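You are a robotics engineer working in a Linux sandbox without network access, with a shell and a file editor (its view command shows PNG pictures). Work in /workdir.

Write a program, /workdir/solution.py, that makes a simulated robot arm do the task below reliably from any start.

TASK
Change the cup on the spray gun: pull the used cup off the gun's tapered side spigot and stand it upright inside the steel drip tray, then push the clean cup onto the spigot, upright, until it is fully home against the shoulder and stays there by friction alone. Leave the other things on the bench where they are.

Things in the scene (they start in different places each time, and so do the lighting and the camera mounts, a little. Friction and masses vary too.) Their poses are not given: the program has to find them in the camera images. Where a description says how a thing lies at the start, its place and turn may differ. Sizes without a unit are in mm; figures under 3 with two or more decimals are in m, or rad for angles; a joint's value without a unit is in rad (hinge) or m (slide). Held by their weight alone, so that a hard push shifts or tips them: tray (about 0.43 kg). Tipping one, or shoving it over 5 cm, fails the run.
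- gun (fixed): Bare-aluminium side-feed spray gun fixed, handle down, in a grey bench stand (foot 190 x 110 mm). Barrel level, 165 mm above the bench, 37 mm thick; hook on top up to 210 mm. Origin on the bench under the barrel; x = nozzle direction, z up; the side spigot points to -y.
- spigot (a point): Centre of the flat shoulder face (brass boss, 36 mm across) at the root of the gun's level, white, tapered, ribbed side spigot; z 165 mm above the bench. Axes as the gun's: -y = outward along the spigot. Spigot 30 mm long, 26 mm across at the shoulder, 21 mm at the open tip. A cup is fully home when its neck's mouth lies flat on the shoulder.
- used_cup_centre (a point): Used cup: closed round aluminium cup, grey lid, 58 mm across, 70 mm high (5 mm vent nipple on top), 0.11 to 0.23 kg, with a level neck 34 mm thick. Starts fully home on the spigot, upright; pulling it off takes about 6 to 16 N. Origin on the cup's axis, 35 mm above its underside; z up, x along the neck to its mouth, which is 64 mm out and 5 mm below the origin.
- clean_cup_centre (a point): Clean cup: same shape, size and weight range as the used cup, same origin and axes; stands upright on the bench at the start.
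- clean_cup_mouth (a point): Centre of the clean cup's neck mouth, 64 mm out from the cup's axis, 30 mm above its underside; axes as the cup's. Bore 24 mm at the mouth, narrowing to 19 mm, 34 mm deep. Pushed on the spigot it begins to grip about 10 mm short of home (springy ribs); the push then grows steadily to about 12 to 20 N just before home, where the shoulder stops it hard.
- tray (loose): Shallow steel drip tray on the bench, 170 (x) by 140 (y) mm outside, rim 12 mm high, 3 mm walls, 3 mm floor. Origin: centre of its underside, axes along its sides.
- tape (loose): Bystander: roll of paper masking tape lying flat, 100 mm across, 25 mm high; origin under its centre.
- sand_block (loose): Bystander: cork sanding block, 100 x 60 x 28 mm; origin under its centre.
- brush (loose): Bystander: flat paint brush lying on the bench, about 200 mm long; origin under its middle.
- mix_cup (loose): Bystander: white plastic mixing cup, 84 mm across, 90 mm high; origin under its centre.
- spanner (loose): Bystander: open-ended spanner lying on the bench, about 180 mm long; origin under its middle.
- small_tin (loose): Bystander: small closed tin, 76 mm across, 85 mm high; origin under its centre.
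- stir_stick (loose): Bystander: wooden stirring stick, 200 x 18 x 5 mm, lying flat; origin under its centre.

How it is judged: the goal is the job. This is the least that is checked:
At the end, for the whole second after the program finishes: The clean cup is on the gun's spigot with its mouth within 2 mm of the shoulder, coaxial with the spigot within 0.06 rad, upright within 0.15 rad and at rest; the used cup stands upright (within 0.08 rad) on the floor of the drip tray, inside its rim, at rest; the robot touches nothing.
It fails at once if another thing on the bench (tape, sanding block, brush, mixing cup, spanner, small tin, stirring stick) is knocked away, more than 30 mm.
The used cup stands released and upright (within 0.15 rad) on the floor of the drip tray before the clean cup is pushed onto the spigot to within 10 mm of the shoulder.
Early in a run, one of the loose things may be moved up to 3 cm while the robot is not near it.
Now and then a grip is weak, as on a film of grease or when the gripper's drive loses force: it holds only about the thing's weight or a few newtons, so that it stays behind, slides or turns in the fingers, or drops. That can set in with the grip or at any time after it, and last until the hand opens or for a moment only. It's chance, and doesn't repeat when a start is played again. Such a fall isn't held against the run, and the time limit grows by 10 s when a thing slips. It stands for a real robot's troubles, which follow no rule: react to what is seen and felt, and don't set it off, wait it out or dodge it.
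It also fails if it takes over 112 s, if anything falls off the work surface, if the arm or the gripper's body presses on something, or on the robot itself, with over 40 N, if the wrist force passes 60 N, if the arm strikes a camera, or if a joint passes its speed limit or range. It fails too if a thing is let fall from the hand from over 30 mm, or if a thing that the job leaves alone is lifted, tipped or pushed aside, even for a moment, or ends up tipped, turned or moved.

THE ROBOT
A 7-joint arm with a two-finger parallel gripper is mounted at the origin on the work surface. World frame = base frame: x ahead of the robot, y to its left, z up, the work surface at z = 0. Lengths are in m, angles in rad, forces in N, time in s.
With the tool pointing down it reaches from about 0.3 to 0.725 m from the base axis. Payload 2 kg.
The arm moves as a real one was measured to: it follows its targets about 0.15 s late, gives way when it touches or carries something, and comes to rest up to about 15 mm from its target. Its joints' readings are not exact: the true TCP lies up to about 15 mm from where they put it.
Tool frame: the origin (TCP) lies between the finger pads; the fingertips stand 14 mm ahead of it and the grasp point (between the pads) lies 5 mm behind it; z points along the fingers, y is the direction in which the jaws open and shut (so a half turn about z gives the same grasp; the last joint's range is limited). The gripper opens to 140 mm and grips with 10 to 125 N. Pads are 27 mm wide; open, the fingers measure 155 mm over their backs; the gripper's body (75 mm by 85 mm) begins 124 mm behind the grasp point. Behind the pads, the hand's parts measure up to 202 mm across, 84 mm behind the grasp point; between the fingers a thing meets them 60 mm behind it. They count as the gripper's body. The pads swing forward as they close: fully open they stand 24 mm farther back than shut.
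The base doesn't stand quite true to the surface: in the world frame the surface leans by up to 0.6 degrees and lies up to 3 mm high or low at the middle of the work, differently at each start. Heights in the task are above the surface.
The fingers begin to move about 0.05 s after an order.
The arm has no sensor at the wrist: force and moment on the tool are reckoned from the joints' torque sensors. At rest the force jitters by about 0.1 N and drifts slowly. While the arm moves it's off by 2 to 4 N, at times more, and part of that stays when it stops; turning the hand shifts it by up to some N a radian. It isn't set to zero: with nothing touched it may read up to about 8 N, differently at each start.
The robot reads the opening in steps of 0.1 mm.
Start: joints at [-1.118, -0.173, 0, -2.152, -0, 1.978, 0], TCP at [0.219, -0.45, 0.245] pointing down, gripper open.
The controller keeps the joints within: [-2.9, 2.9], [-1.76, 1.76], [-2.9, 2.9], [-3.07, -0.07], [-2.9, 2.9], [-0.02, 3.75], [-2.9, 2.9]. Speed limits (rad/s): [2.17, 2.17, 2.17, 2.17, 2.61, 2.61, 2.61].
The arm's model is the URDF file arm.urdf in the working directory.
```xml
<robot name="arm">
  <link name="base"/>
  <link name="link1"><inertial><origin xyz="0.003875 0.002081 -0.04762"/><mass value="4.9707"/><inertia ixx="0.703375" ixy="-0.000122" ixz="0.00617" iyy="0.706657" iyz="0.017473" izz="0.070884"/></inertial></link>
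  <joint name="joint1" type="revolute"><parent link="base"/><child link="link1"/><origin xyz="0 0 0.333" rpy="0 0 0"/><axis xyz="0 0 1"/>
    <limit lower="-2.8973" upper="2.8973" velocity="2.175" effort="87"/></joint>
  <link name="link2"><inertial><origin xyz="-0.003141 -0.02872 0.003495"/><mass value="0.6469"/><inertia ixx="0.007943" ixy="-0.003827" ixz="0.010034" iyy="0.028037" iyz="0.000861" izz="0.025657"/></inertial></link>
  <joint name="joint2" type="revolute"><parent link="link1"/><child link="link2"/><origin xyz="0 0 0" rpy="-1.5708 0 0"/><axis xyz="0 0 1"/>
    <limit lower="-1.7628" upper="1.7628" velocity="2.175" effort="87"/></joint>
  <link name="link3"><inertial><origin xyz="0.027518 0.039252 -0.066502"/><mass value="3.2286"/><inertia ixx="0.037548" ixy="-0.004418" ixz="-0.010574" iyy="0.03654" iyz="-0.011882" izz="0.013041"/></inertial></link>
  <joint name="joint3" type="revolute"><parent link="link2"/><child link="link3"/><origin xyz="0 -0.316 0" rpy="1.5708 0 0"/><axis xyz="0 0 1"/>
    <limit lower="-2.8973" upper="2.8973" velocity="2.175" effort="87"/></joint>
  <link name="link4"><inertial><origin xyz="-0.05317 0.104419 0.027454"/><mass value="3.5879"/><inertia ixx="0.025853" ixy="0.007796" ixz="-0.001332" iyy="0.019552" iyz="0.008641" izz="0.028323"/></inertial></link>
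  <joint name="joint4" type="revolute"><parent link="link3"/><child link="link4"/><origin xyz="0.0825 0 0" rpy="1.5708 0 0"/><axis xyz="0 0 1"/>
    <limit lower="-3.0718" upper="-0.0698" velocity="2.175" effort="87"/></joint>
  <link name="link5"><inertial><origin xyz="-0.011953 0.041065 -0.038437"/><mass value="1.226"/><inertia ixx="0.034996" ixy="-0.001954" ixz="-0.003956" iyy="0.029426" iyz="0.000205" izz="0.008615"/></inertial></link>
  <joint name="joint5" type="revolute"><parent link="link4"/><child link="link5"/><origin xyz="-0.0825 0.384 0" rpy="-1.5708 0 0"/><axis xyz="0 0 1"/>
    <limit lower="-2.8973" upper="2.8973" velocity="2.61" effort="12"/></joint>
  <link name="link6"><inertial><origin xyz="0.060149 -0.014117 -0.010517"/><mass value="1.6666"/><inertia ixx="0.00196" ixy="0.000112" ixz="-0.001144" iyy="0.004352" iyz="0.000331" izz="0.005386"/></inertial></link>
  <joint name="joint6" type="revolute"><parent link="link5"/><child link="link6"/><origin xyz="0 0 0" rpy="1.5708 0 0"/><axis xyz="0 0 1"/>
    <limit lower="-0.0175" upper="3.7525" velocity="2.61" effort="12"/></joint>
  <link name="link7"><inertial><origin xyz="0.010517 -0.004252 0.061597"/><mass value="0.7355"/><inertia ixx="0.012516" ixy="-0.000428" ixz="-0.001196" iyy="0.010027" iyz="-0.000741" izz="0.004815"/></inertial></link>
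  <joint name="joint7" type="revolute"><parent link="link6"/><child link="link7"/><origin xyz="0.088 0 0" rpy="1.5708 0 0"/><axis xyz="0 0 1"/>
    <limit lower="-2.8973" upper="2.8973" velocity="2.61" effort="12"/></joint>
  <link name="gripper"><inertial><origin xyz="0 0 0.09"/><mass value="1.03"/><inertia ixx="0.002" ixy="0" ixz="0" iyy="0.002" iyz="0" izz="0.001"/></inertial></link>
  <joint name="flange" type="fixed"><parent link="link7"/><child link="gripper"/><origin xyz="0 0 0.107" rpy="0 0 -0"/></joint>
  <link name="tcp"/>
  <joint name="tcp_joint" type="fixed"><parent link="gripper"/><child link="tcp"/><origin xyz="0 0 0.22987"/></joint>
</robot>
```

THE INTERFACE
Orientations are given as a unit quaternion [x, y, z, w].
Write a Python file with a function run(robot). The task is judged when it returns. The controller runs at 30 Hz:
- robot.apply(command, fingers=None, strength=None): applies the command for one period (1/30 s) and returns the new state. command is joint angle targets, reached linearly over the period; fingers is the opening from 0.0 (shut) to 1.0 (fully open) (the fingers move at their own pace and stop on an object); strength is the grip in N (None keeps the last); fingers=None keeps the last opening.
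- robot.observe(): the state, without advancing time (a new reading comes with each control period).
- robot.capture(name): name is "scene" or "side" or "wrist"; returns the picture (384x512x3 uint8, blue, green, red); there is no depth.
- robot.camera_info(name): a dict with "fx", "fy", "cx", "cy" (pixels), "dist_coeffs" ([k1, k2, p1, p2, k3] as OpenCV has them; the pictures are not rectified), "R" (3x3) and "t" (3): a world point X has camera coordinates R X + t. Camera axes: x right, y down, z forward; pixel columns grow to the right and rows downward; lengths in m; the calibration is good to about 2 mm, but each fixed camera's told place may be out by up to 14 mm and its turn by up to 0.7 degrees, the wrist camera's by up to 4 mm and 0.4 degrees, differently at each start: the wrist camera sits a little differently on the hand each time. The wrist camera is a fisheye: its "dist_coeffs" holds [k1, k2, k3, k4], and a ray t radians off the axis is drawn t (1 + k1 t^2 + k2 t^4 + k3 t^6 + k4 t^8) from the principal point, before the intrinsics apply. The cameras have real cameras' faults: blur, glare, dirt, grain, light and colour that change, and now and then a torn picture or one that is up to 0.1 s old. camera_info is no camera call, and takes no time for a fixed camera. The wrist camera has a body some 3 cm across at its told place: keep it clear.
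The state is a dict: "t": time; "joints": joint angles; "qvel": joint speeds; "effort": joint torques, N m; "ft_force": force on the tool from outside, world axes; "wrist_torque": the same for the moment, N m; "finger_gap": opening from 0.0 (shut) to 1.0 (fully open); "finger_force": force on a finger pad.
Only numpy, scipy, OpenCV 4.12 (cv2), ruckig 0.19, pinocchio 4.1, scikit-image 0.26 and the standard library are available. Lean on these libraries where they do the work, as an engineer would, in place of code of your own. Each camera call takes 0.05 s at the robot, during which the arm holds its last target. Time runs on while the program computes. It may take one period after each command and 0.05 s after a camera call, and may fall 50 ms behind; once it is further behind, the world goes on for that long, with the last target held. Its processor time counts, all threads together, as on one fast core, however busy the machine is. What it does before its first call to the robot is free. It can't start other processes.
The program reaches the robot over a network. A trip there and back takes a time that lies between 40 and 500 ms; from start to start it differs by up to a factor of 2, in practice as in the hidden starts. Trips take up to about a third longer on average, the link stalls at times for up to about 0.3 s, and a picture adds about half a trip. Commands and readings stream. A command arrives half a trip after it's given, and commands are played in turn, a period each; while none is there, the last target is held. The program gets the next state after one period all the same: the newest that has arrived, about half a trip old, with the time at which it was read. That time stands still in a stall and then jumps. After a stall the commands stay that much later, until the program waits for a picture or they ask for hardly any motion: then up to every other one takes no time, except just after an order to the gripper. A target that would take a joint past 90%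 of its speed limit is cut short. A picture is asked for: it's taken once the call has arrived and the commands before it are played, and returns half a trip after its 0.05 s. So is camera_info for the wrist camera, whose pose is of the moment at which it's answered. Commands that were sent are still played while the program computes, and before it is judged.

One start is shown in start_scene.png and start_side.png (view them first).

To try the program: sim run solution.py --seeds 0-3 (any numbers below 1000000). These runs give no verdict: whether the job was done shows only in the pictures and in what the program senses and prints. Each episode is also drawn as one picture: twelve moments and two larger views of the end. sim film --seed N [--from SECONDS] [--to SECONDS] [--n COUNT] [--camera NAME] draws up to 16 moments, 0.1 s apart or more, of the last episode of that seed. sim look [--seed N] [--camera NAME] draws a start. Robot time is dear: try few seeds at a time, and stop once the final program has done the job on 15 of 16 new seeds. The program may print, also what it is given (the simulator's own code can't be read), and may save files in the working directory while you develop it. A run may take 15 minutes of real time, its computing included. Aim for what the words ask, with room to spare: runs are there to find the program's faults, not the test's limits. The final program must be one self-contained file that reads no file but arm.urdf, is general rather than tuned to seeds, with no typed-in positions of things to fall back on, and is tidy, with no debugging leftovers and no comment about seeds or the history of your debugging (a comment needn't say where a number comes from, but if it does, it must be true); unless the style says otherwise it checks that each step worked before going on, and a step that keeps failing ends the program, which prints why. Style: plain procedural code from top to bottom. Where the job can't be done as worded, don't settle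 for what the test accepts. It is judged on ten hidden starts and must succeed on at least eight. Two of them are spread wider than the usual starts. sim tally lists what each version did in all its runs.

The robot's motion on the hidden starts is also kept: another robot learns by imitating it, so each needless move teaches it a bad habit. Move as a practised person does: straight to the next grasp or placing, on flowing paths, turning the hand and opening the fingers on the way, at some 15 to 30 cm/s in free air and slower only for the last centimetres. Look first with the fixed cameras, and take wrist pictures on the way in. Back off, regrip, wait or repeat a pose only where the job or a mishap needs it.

```bash
cd /workdir; ls -la; sim --help; nproc; python3 -V
```

View /workdir/start_scene.png

View /workdir/start_side.png

```text
total 580
drwxr-xr-x  3 agent agent   4096 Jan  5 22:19 .
drwxr-xr-x 23 root  root    4096 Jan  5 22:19 ..
-rw-r--r--  1 agent agent   3564 Jan  1  1970 arm.urdf
drwxr-xr-x  2 agent agent   4096 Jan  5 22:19 pics
-rw-r--r--  1 agent agent 270467 Jan  1  1970 start_scene.png
-rw-r--r--  1 agent agent 300899 Jan  1  1970 start_side.png
usage: sim [-h] {run,look,film,tally} ...

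positional arguments:
  {run,look,film,tally}

options:
  -h, --help            show this help message and exit
4
Python 3.13.15
```

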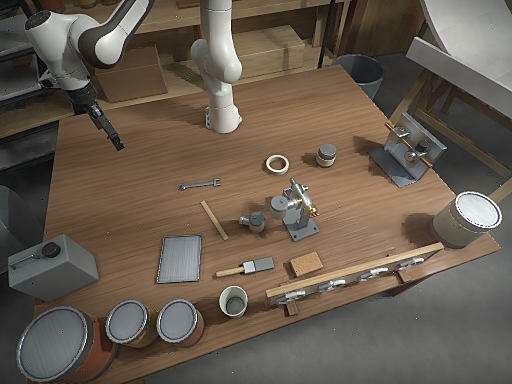

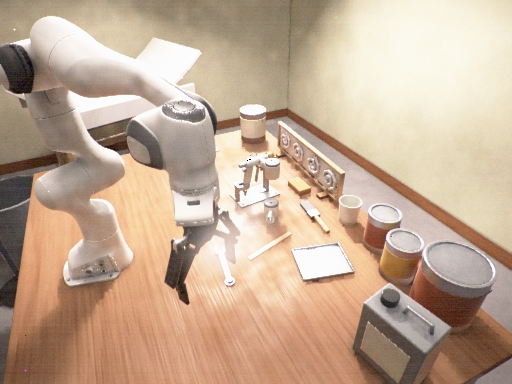

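```bash
cd /workdir; for c in run look film tally; do sim $c --help; done; ls pics; sim tally; pip list 2>/dev/null; for s in 1 2 3; do sim look --seed $s; done
```

```text
usage: sim run [-h] [--seeds SEEDS] [--film] program

positional arguments:
  program

options:
  -h, --help     show this help message and exit
  --seeds SEEDS
  --film
usage: sim look [-h] [--seed SEED] [--camera CAMERA]

options:
  -h, --help       show this help message and exit
  --seed SEED
  --camera CAMERA
usage: sim film [-h] [--seed SEED] [--from START] [--to STOP] [--n N]
                [--camera CAMERA]

options:
  -h, --help       show this help message and exit
  --seed SEED
  --from START
  --to STOP
  --n N
  --camera CAMERA
usage: sim tally [-h] [program]

positional arguments:
  program

options:
  -h, --help  show this help message and exit
no runs yet
picture: /workdir/pics/look_1.png
picture: /workdir/pics/look_2.png
picture: /workdir/pics/look_3.png
```

View /workdir/pics/look_1.png

View /workdir/pics/look_2.png

View /workdir/pics/look_3.png

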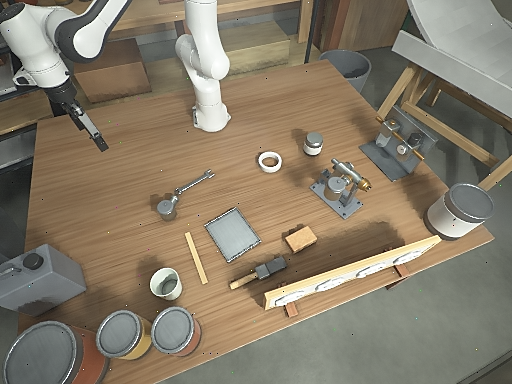

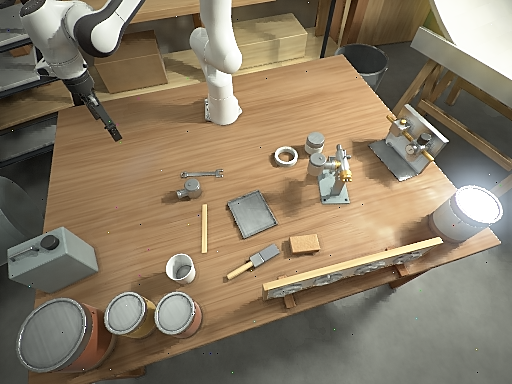

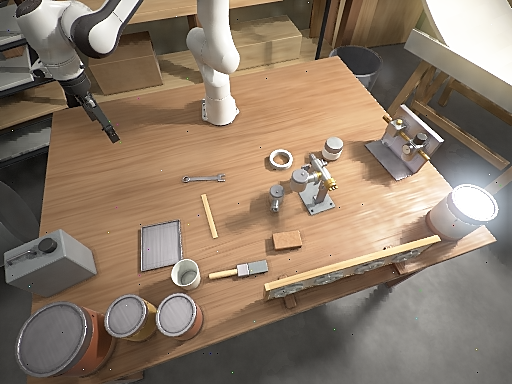

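```bash
cd /workdir; mkdir -p data dev; cat > dev/probe0.py <<'E'
import pickle, time, numpy as np, os, glob
def run(robot):
    out={'s':robot.observe()}
    for n in ('scene','side','wrist'):
        out[n]=(robot.capture(n),robot.camera_info(n)); print(n,robot.observe()['t'],out[n][1])
    out['scene2']=robot.capture('scene');out['side2']=robot.capture('side')
    print(out['s'], os.getcwd())
    pickle.dump(out,open('/workdir/data/p0_%d.pkl'%time.time_ns(),'wb'))
E
time sim run dev/probe0.py --seeds 0-1; ls data pics; sim look --seed 1 --camera wrist
```

```text
seed 0: ran (4.24 s)
  peaks (forces smoothed over 0.04 s; joint_speed as a share of its limit): {'wrist_N': 0.07, 'joint_speed': 0.0}
  printed:
    scene 0.3583 {'fx': 271.40000000000003, 'fy': 270.664, 'cx': 253.12399999999997, 'cy': 185.908, 'dist_coeffs': array([ 0.057, -0.05 ,  0.   ,  0.   ,  0.   ]), 'R': array([[ 0.30488639,  0.95230232,  0.01282902],
           [ 0.79748611, -0.24791082, -0.55005103],
           [-0.52063442,  0.17793404, -0.8350325 ]]), 't': array([-0.17251425, -0.32948787,  1.37399726])}
    side 0.8833 {'fx': 344.504, 'fy': 344.44800000000004, 'cx': 251.3, 'cy': 195.57999999999998, 'dist_coeffs': array([-0.04981,  0.05189, -0.00034,  0.00079, -0.01515]), 'R': array([[ 0.92474604, -0.38058212, -0.0014198 ],
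           [-0.20983477, -0.50674131, -0.8361714 ],
           [ 0.31751241,  0.77354412, -0.54846638]]), 't': array([-0.47831242,  0.21029326,  1.19614271])}
    wrist 1.775 {'fx': 239.696, 'fy': 239.792, 'cx': 264.14959999999996, 'cy': 190.87599999999998, 'dist_coeffs': array([-2.321e-02, -4.000e-04, -7.000e-05, -5.300e-04]), 'R': array([[ 8.99344288e-01,  4.37240866e-01, -5.26319331e-04],
           [ 4.24674116e-01, -8.73208427e-01,  2.39079356e-01],
           [ 1.04075678e-01, -2.15238168e-01, -9.70999889e-01]]), 't': array([-0.01970028, -0.51725163,  0.34123429])}
    {'t': 0.0, 'joints': array([-1.11800163e+00, -1.72530127e-01,  6.53965496e-06, -2.15149911e+00,
           -4.57788496e-09,  1.97837842e+00,  3.34613759e-06]), 'qvel': array([-0.0026115 , -0.00117747, -0.00217632, -0.00036066,  0.00127062,
            0.00365793,  0.00041534]), 'effort': array([ -0.96488351, -26.46915126,  -1.16072423,  24.82237455,
             0.35164359,   2.81683692,   0.08242679]), 'ft_force': array([ 1.45015141,  0.96686458, -1.50337809]), 'wrist_torque': array([ 0.14637151, -0.1741143 ,  0.02883446]), 'finger_force': 0.0, 'finger_gap': 0.9996785714285713} /workdir
seed 1: ran (4.63 s)
  peaks (forces smoothed over 0.04 s; joint_speed as a share of its limit): {'wrist_N': 0.09, 'joint_speed': 0.0}
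  printed:
    scene 0.4 {'fx': 271.40000000000003, 'fy': 270.664, 'cx': 253.12399999999997, 'cy': 185.908, 'dist_coeffs': array([ 0.057, -0.05 ,  0.   ,  0.   ,  0.   ]), 'R': array([[ 0.34654822,  0.93800764,  0.00678167],
           [ 0.76965238, -0.28020142, -0.57369188],
           [-0.53622714,  0.20403142, -0.81904312]]), 't': array([-0.20393707, -0.32721924,  1.34620698])}
    side 0.8917 {'fx': 344.504, 'fy': 344.44800000000004, 'cx': 251.3, 'cy': 195.57999999999998, 'dist_coeffs': array([-0.04981,  0.05189, -0.00034,  0.00079, -0.01515]), 'R': array([[ 0.91513714, -0.40183053, -0.03249982],
           [-0.2529477 , -0.50955144, -0.82242008],
           [ 0.31391317,  0.76084792, -0.56795156]]), 't': array([-0.47065566,  0.2299412 ,  1.19626958])}
    wrist 1.9917 {'fx': 239.696, 'fy': 239.792, 'cx': 264.14959999999996, 'cy': 190.87599999999998, 'dist_coeffs': array([-2.321e-02, -4.000e-04, -7.000e-05, -5.300e-04]), 'R': array([[ 8.99345559e-01,  4.37238252e-01, -5.25724522e-04],
           [ 4.24671399e-01, -8.73209617e-01,  2.39079836e-01],
           [ 1.04075782e-01, -2.15238649e-01, -9.70999771e-01]]), 't': array([-0.01970147, -0.5172532 ,  0.34124011])}
    {'t': 0.0, 'joints': array([-1.11799951e+00, -1.72529327e-01,  4.60105737e-07, -2.15150193e+00,
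            4.90959821e-07,  1.97838442e+00, -8.30240208e-07]), 'qvel': array([-2.20400318e-03,  8.33715649e-05,  2.65447471e-03,  2.42285476e-03,
            1.63932552e-03,  1.10515683e-03,  1.17450080e-03]), 'effort': array([ 9.02120039e-01, -2.61979218e+01,  7.59299037e-01,  2.38544550e+01,
            7.45431083e-01,  2.42405439e+00, -1.26665301e-02]), 'ft_force': array([-0.35892849, -2.21960807, -0.42268414]), 'wrist_torque': array([-0.01883177,  0.0049463 , -0.05748446]), 'finger_force': 0.0, 'finger_gap': 0.9996785714285713} /workdir
2 run
data:
p0_1799187887349608633.pkl
p0_1799187887822030815.pkl

pics:
look_1.png
look_2.png
look_3.png
picture: /workdir/pics/look_4.png

real	0m7.670s
user	0m0.028s
sys	0m0.000s
```

```bash
cd /workdir; cat > dev/a.py <<'E'
import pickle,glob,cv2,numpy as np,pinocchio as pin
np.set_printoptions(precision=4,suppress=True)
m=pin.buildModelFromUrdf('arm.urdf');d=m.createData()
for i,f in enumerate(sorted(glob.glob('data/p0*'))):
    o=pickle.load(open(f,'rb'))
    pin.framesForwardKinematics(m,d,o['s']['joints']);T=d.oMf[m.getFrameId('tcp')].homogeneous
    print(T)
    for n in ('scene','side','wrist'):
        c=o[n][1];C=np.eye(4);C[:3,:3]=c['R'].T;C[:3,3]=-c['R'].T@c['t'];print(n,C[:3,3])
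    print(np.linalg.inv(T)@C)
    cv2.imwrite(f'pics/w{i}.png',cv2.resize(o['wrist'][0],None,fx=2,fy=2,interpolation=cv2.INTER_CUBIC))
    cv2.imwrite(f'pics/z{i}.png',cv2.resize(np.vstack([o['scene'][0][130:300,130:390],o['side'][0][130:300,130:390]]),None,fx=4,fy=4,interpolation=cv2.INTER_CUBIC))
E
python3 dev/a.py
```

View /workdir/pics/w0.png

View /workdir/pics/z1.png

```text
[[ 0.4375 -0.8992 -0.0003  0.2188]
 [-0.8992 -0.4375  0.0005 -0.4496]
 [-0.0006 -0.     -1.      0.2448]
 [ 0.      0.      0.      1.    ]]
scene [ 1.0444 -0.1751  0.9163]
side [ 0.1134 -0.9821  0.8532]
wrist [ 0.2019 -0.3696  0.455 ]
[[ 0.0003  0.9709  0.2397 -0.0795]
 [-1.      0.0001  0.0006 -0.0198]
 [ 0.0005 -0.2397  0.9709 -0.2101]
 [ 0.      0.      0.      1.    ]]
[[ 0.4375 -0.8992 -0.0003  0.2188]
 [-0.8992 -0.4375  0.0005 -0.4496]
 [-0.0006 -0.     -1.      0.2449]
 [ 0.      0.      0.      1.    ]]
scene [ 1.0307 -0.1619  0.9683]
side [ 0.1067 -1.0007  0.8312]
wrist [ 0.2019 -0.3696  0.455 ]
[[ 0.0003  0.9709  0.2397 -0.0795]
 [-1.      0.0001  0.0006 -0.0198]
 [ 0.0005 -0.2397  0.9709 -0.2101]
 [ 0.      0.      0.      1.    ]]
```

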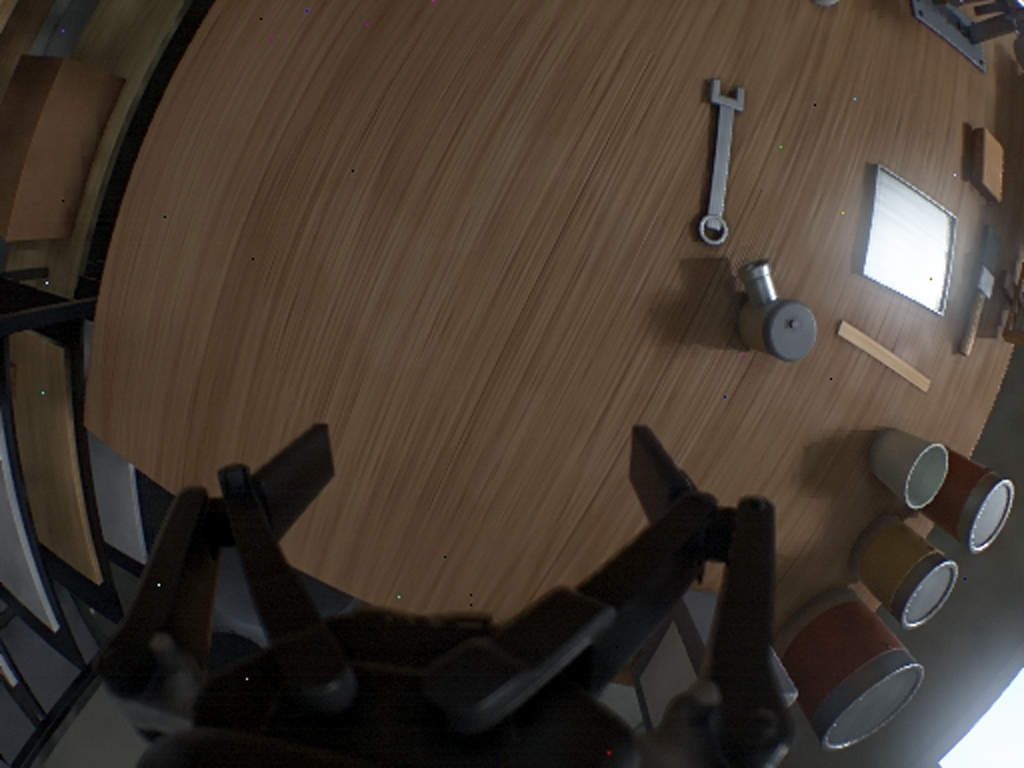

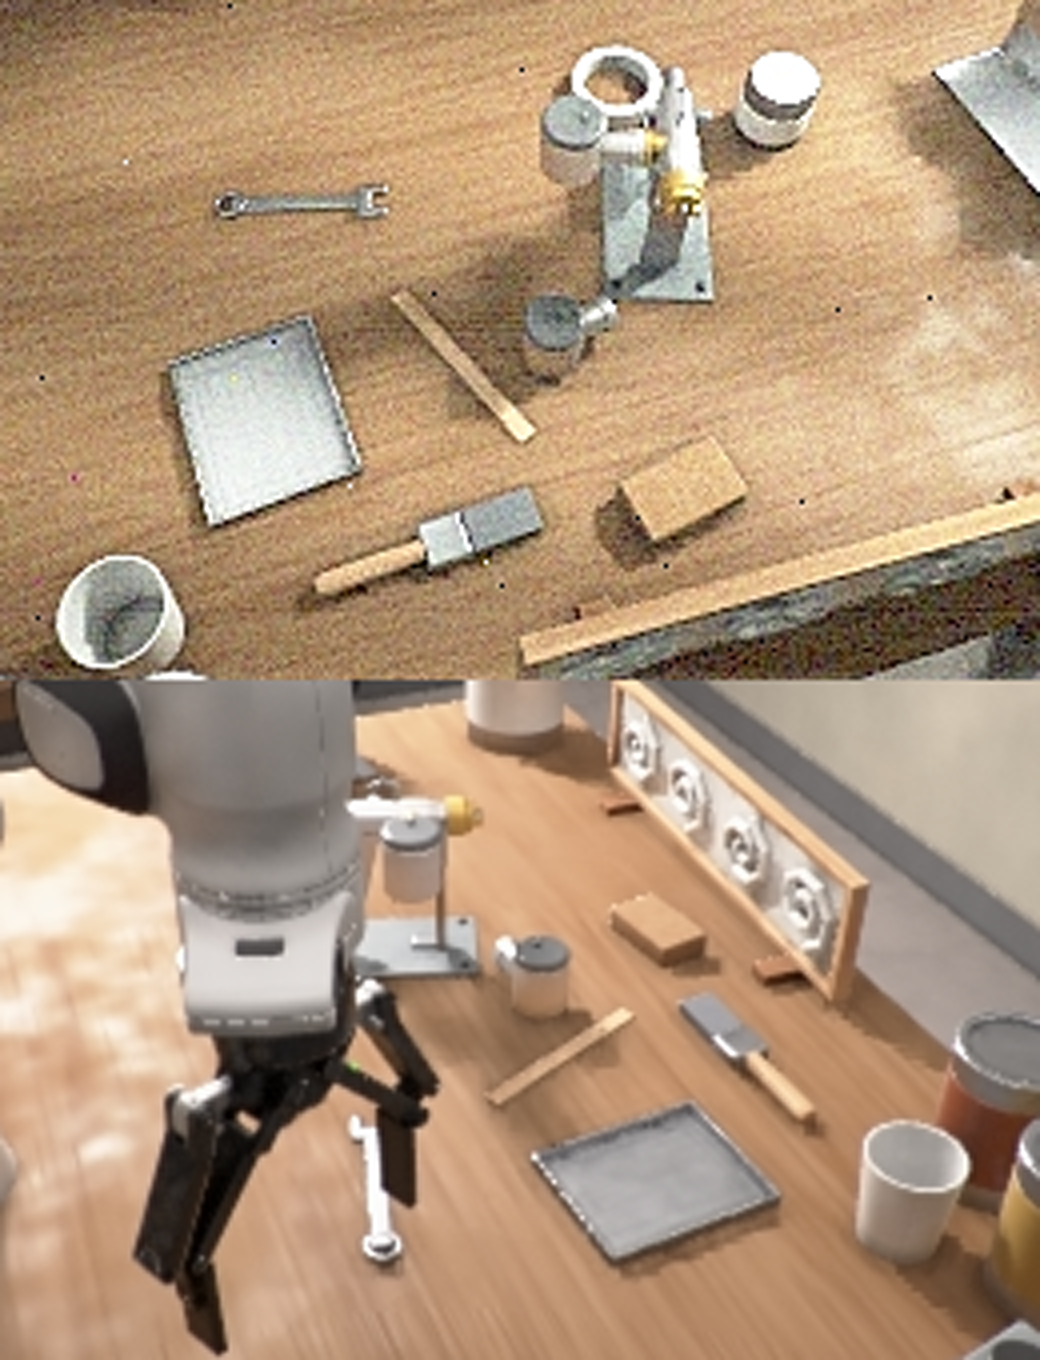

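```bash
cd /workdir; rm data/*; cat > dev/probe0.py <<'E'
import pickle, time, numpy as np, os
def run(robot):
    out={'s':robot.observe()}
    for n in ('scene','side'):
        out[n]=(robot.capture(n),robot.camera_info(n))
    out['wrist']=robot.capture('wrist')
    f='/workdir/data/tmp_%s.pkl'%os.urandom(4).hex()
    pickle.dump(out,open(f,'wb')); print('FILE',f)
E
cat > dev/tag.py <<'E'
import sys,re,os
seed=None
for l in sys.stdin:
    m=re.match(r'seed (\d+)',l)
    if m: seed=int(m[1])
    m=re.search(r'FILE (\S+)',l)
    if m: os.rename(m[1],f'/workdir/data/{sys.argv[1]}_{seed}.pkl')
    else: print(l,end='')
E
sim run dev/probe0.py --seeds 0-23 | python3 dev/tag.py st | grep seed | tr '\n' ' '
cat > dev/a.py <<'E'
import pickle,glob,cv2,numpy as np
def proj(c,X): return cv2.projectPoints(X.reshape(-1,3),cv2.Rodrigues(c['R'])[0],c['t'],np.array([[c['fx'],0,c['cx']],[0,c['fy'],c['cy']],[0,0,1]]),c['dist_coeffs'])[0].reshape(X.shape[:-1]+(2,))
x,y=np.meshgrid(np.arange(.2,.85,.0025),np.arange(-.5,.5,.0025),indexing='ij')
for n in('scene','side'):
  T=[]
  for s in range(24):
    o=pickle.load(open(f'data/st_{s}.pkl','rb'))
    uv=proj(o[n][1],np.dstack([x,y,0*x])).astype('f4')
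    im=cv2.remap(o[n][0],uv,None,cv2.INTER_CUBIC);cv2.putText(im,str(s),(5,20),0,.7,(0,0,255),2);T.append(im)
  cv2.imwrite(f'pics/m_{n}.png',np.vstack([np.hstack(T[i:i+4]) for i in range(0,24,4)]))
E
python3 dev/a.py
```

View /workdir/pics/m_scene.png

View /workdir/pics/m_side.png

```text
seed 0: ran (2.92 s) seed 1: ran (3.09 s) seed 2: ran (2.69 s) seed 3: ran (2.43 s) seed 4: ran (3.07 s) seed 5: ran (2.59 s) seed 6: ran (2.4 s) seed 7: ran (2.63 s) seed 8: ran (2.53 s) seed 9: ran (2.46 s) seed 10: ran (2.45 s) seed 11: ran (2.35 s) seed 12: ran (2.86 s) seed 13: ran (2.44 s) seed 14: ran (3.07 s) seed 15: ran (2.99 s) seed 16: ran (2.7 s) seed 17: ran (2.93 s) seed 18: ran (2.73 s) seed 19: ran (2.78 s) seed 20: ran (2.4 s) seed 21: ran (2.54 s) seed 22: ran (3.06 s) seed 23: ran (2.9 s)
```

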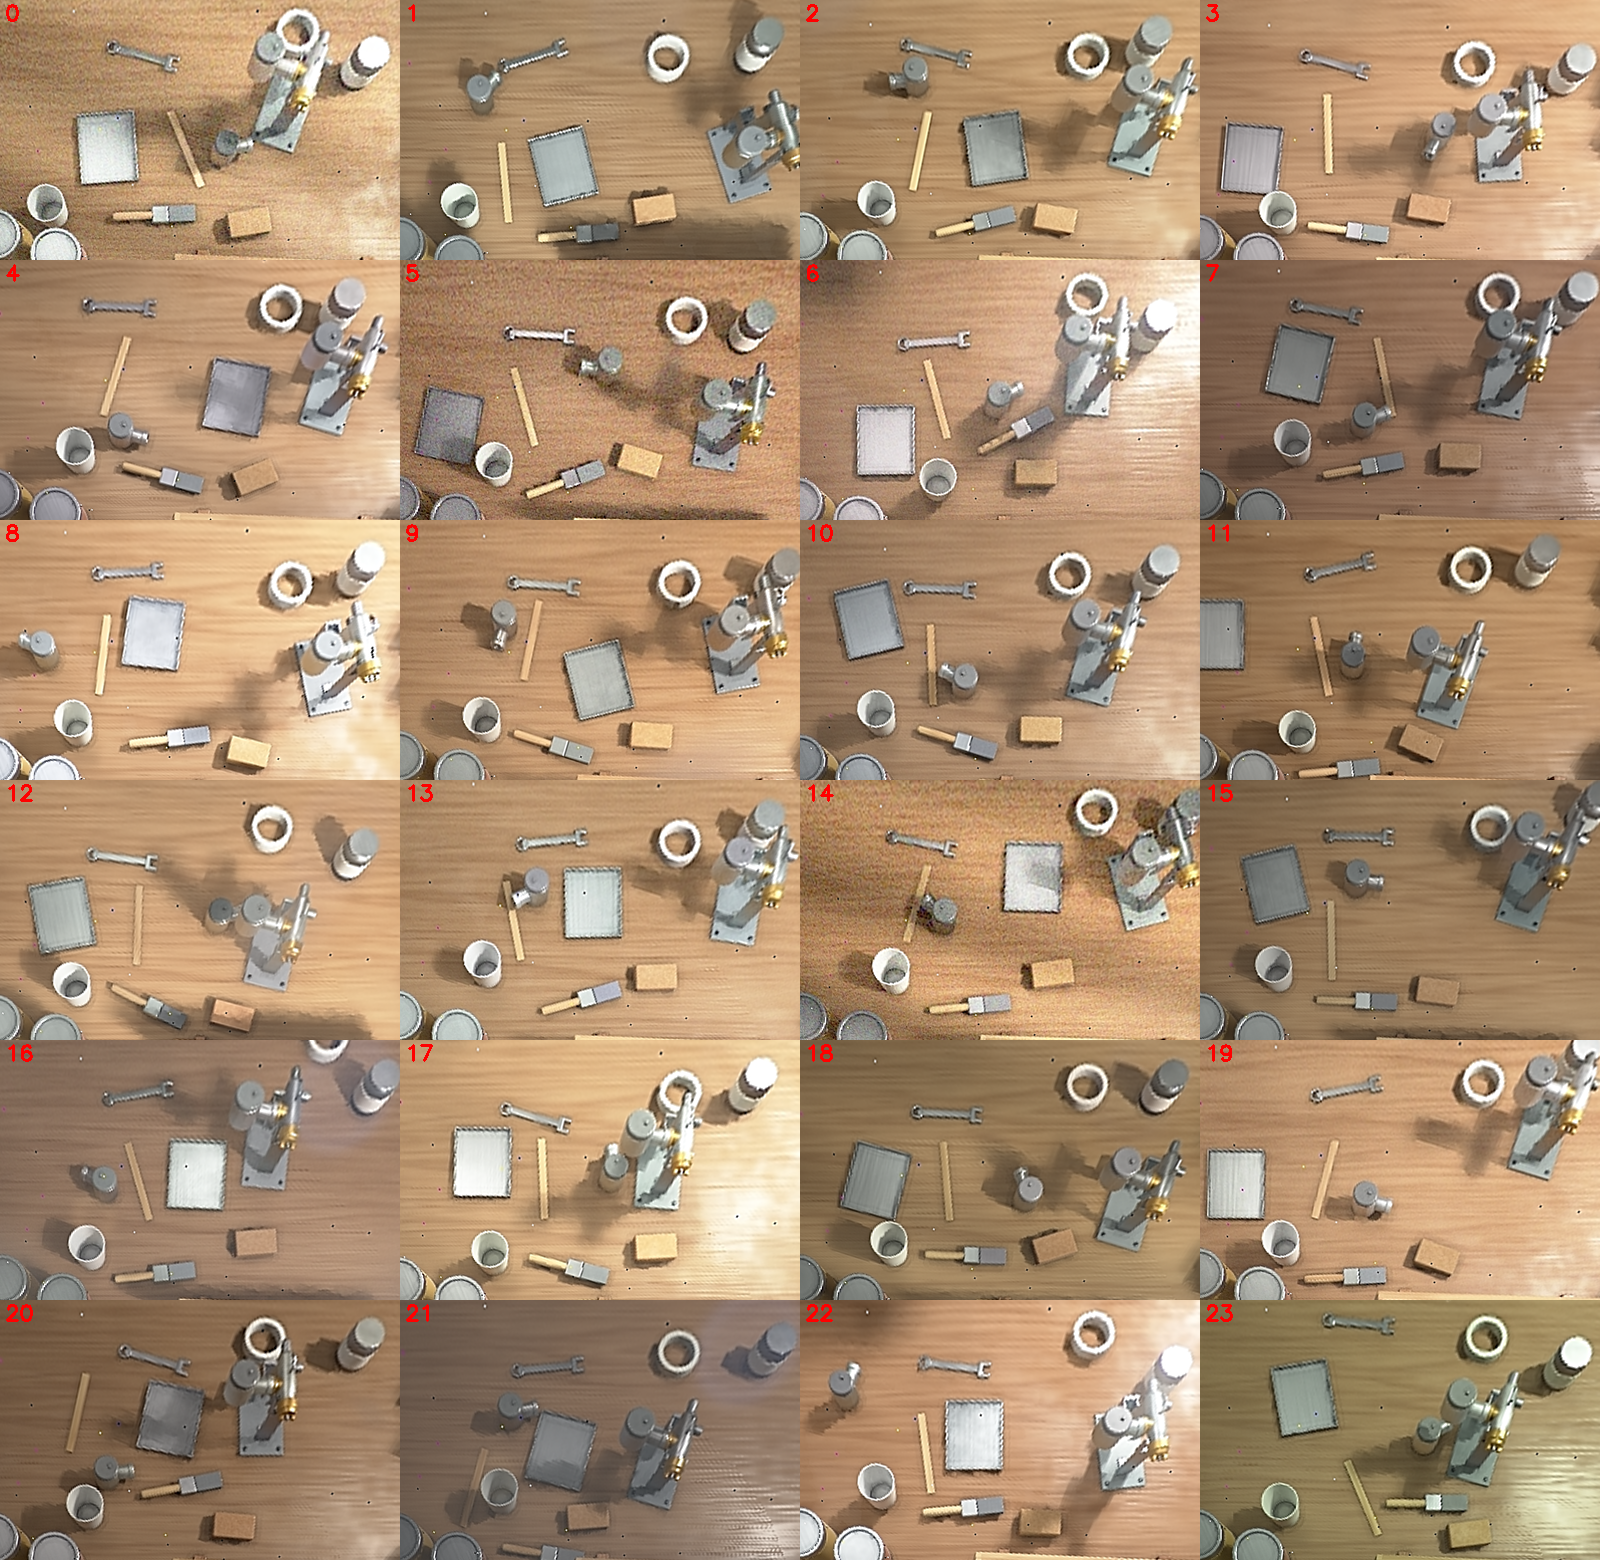

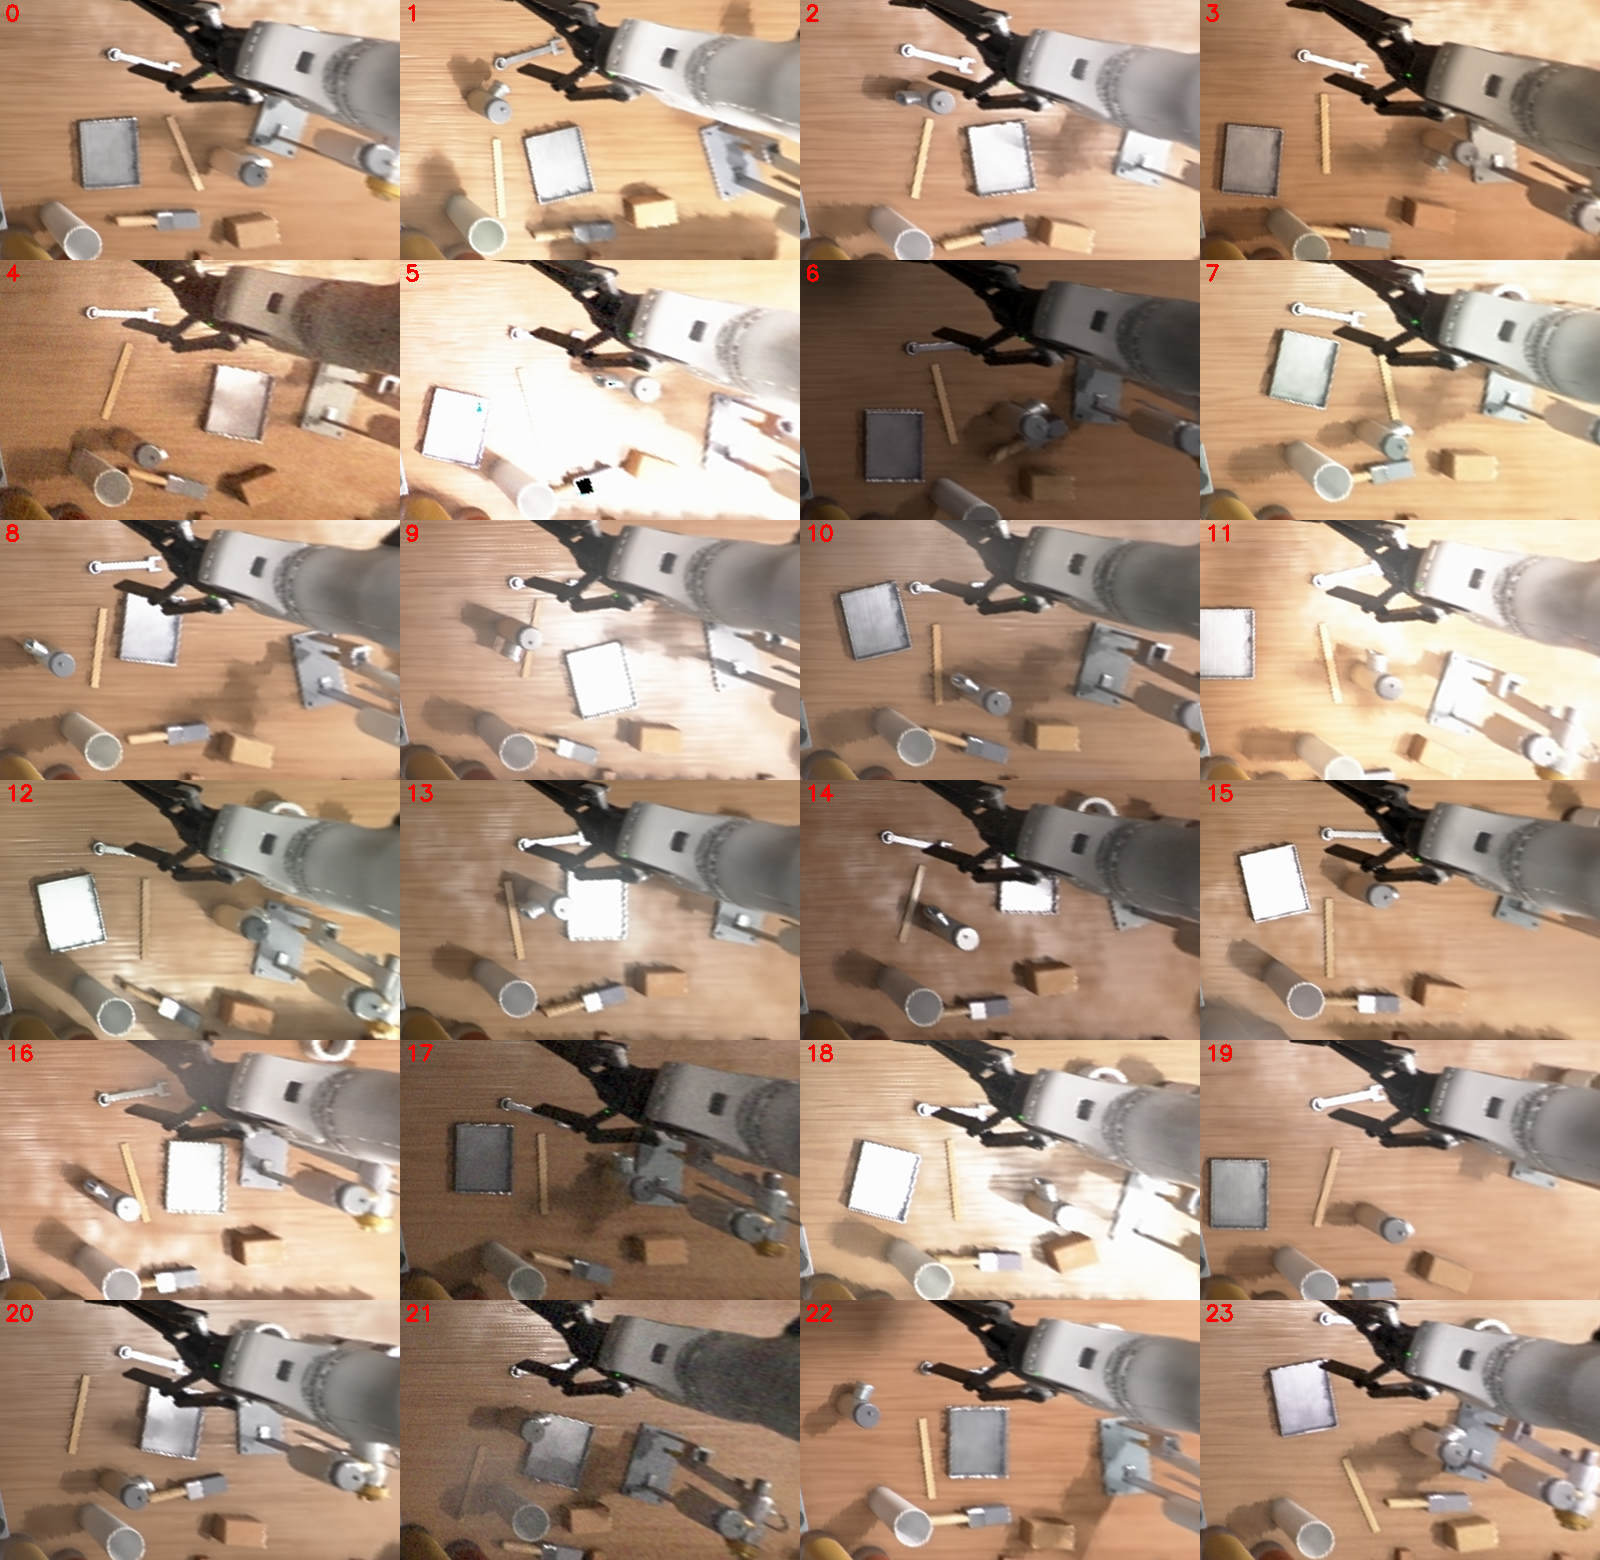

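```bash
cd /workdir; cat > dev/probe1.py <<'E'
import pickle, os, numpy as np, pinocchio as pin
from scipy.spatial.transform import Rotation as Rot
M=pin.buildModelFromUrdf('arm.urdf');D=M.createData();F=M.getFrameId('tcp')
def fk(q): pin.framesForwardKinematics(M,D,q);return D.oMf[F].homogeneous.copy()
def ik(p,R,q):
    q=q.copy()
    for _ in range(100):
        T=fk(q);e=np.r_[p-T[:3,3],pin.log3(R@T[:3,:3].T)]
        J=pin.computeFrameJacobian(M,D,q,F,pin.LOCAL_WORLD_ALIGNED)
        d=np.linalg.solve(np.vstack([J,np.eye(7)[2]]),np.r_[e,-q[2]]);q+=d*min(1,.3/abs(d).max())
        if abs(d).max()<1e-6:break
    return q
def run(robot):
    log=[];pics=[];q=robot.observe()['joints'].copy()
    def step(c,f=None):
        s=robot.apply(c,f);log.append((c.copy(),s))
    def go(p,yaw,T,tilt=0,hold=20,f=None,pic=True,roll=0):
        nonlocal q
        q1=ik(np.array(p),Rot.from_euler('ZYX',[yaw,tilt,np.pi+roll]).as_matrix(),q)
        for u in np.linspace(0,1,int(T*30)): step(q+(q1-q)*u**3*(10-15*u+6*u*u),f)
        q=q1
        for _ in range(hold):step(q)
        if pic: pics.append((robot.capture('wrist'),robot.observe()['joints'].copy()))
    y=-np.pi/2-.17
    go([.56,.13,.30],y,3)
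    go([.56,.13,.25],y,1,f=.7)
    go([.56,.06,.25],y,1)
    go([.56,.00,.17],y,1)
    go([.56,.02,.12],y,1.5,tilt=.6)
    go([.56,.13,.28],y,1.5,pic=False,hold=0)
    go([.64,.18,.26],0,2,tilt=0)
    go([.46,.16,.26],y,2,roll=0)
    go([.56,.0,.25],y,2,pic=False,hold=0)
    go([.62,-.1,.14],1.3,3.5,f=1)
    go([.62,-.16,.14],1.3,1,f=.42)
    for d in ([.02,0,0],[0,0,0],[0,.02,0],[0,0,0],[0,0,.02],[0,0,0]): go(np.array([.62,-.16,.14])+d,1.3,1.2,hold=10,pic=False)
    f='/workdir/data/tmp_%s.pkl'%os.urandom(4).hex()
    pickle.dump(dict(log=log,pics=pics,info=robot.camera_info('wrist'),q=robot.observe()['joints']),open(f,'wb')); print('FILE',f)
E
sim run dev/probe1.py --seeds 10 | python3 dev/tag.py sv
cat > dev/a.py <<'E'
import pickle,cv2,numpy as np
o=pickle.load(open('data/sv_10.pkl','rb'))
T=[p[0] for p in o['pics']];print(len(T))
cv2.imwrite('pics/a.png',np.vstack([np.hstack(T[i:i+3]) for i in range(0,9,3)]))
E
python3 dev/a.py; python3 -c "import matplotlib"
```

View /workdir/pics/a.png

```text
seed 10: ran (39.94 s)
  peaks (forces smoothed over 0.04 s; joint_speed as a share of its limit): {'wrist_N': 3.04, 'joint_speed': 0.66}
  printed:
seed 10 drawn, picture: /workdir/pics/film_27_10.png
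1 run
9
Traceback (most recent call last):
  File "<string>", line 1, in <module>
    import matplotlib
ModuleNotFoundError: No module named 'matplotlib'
```

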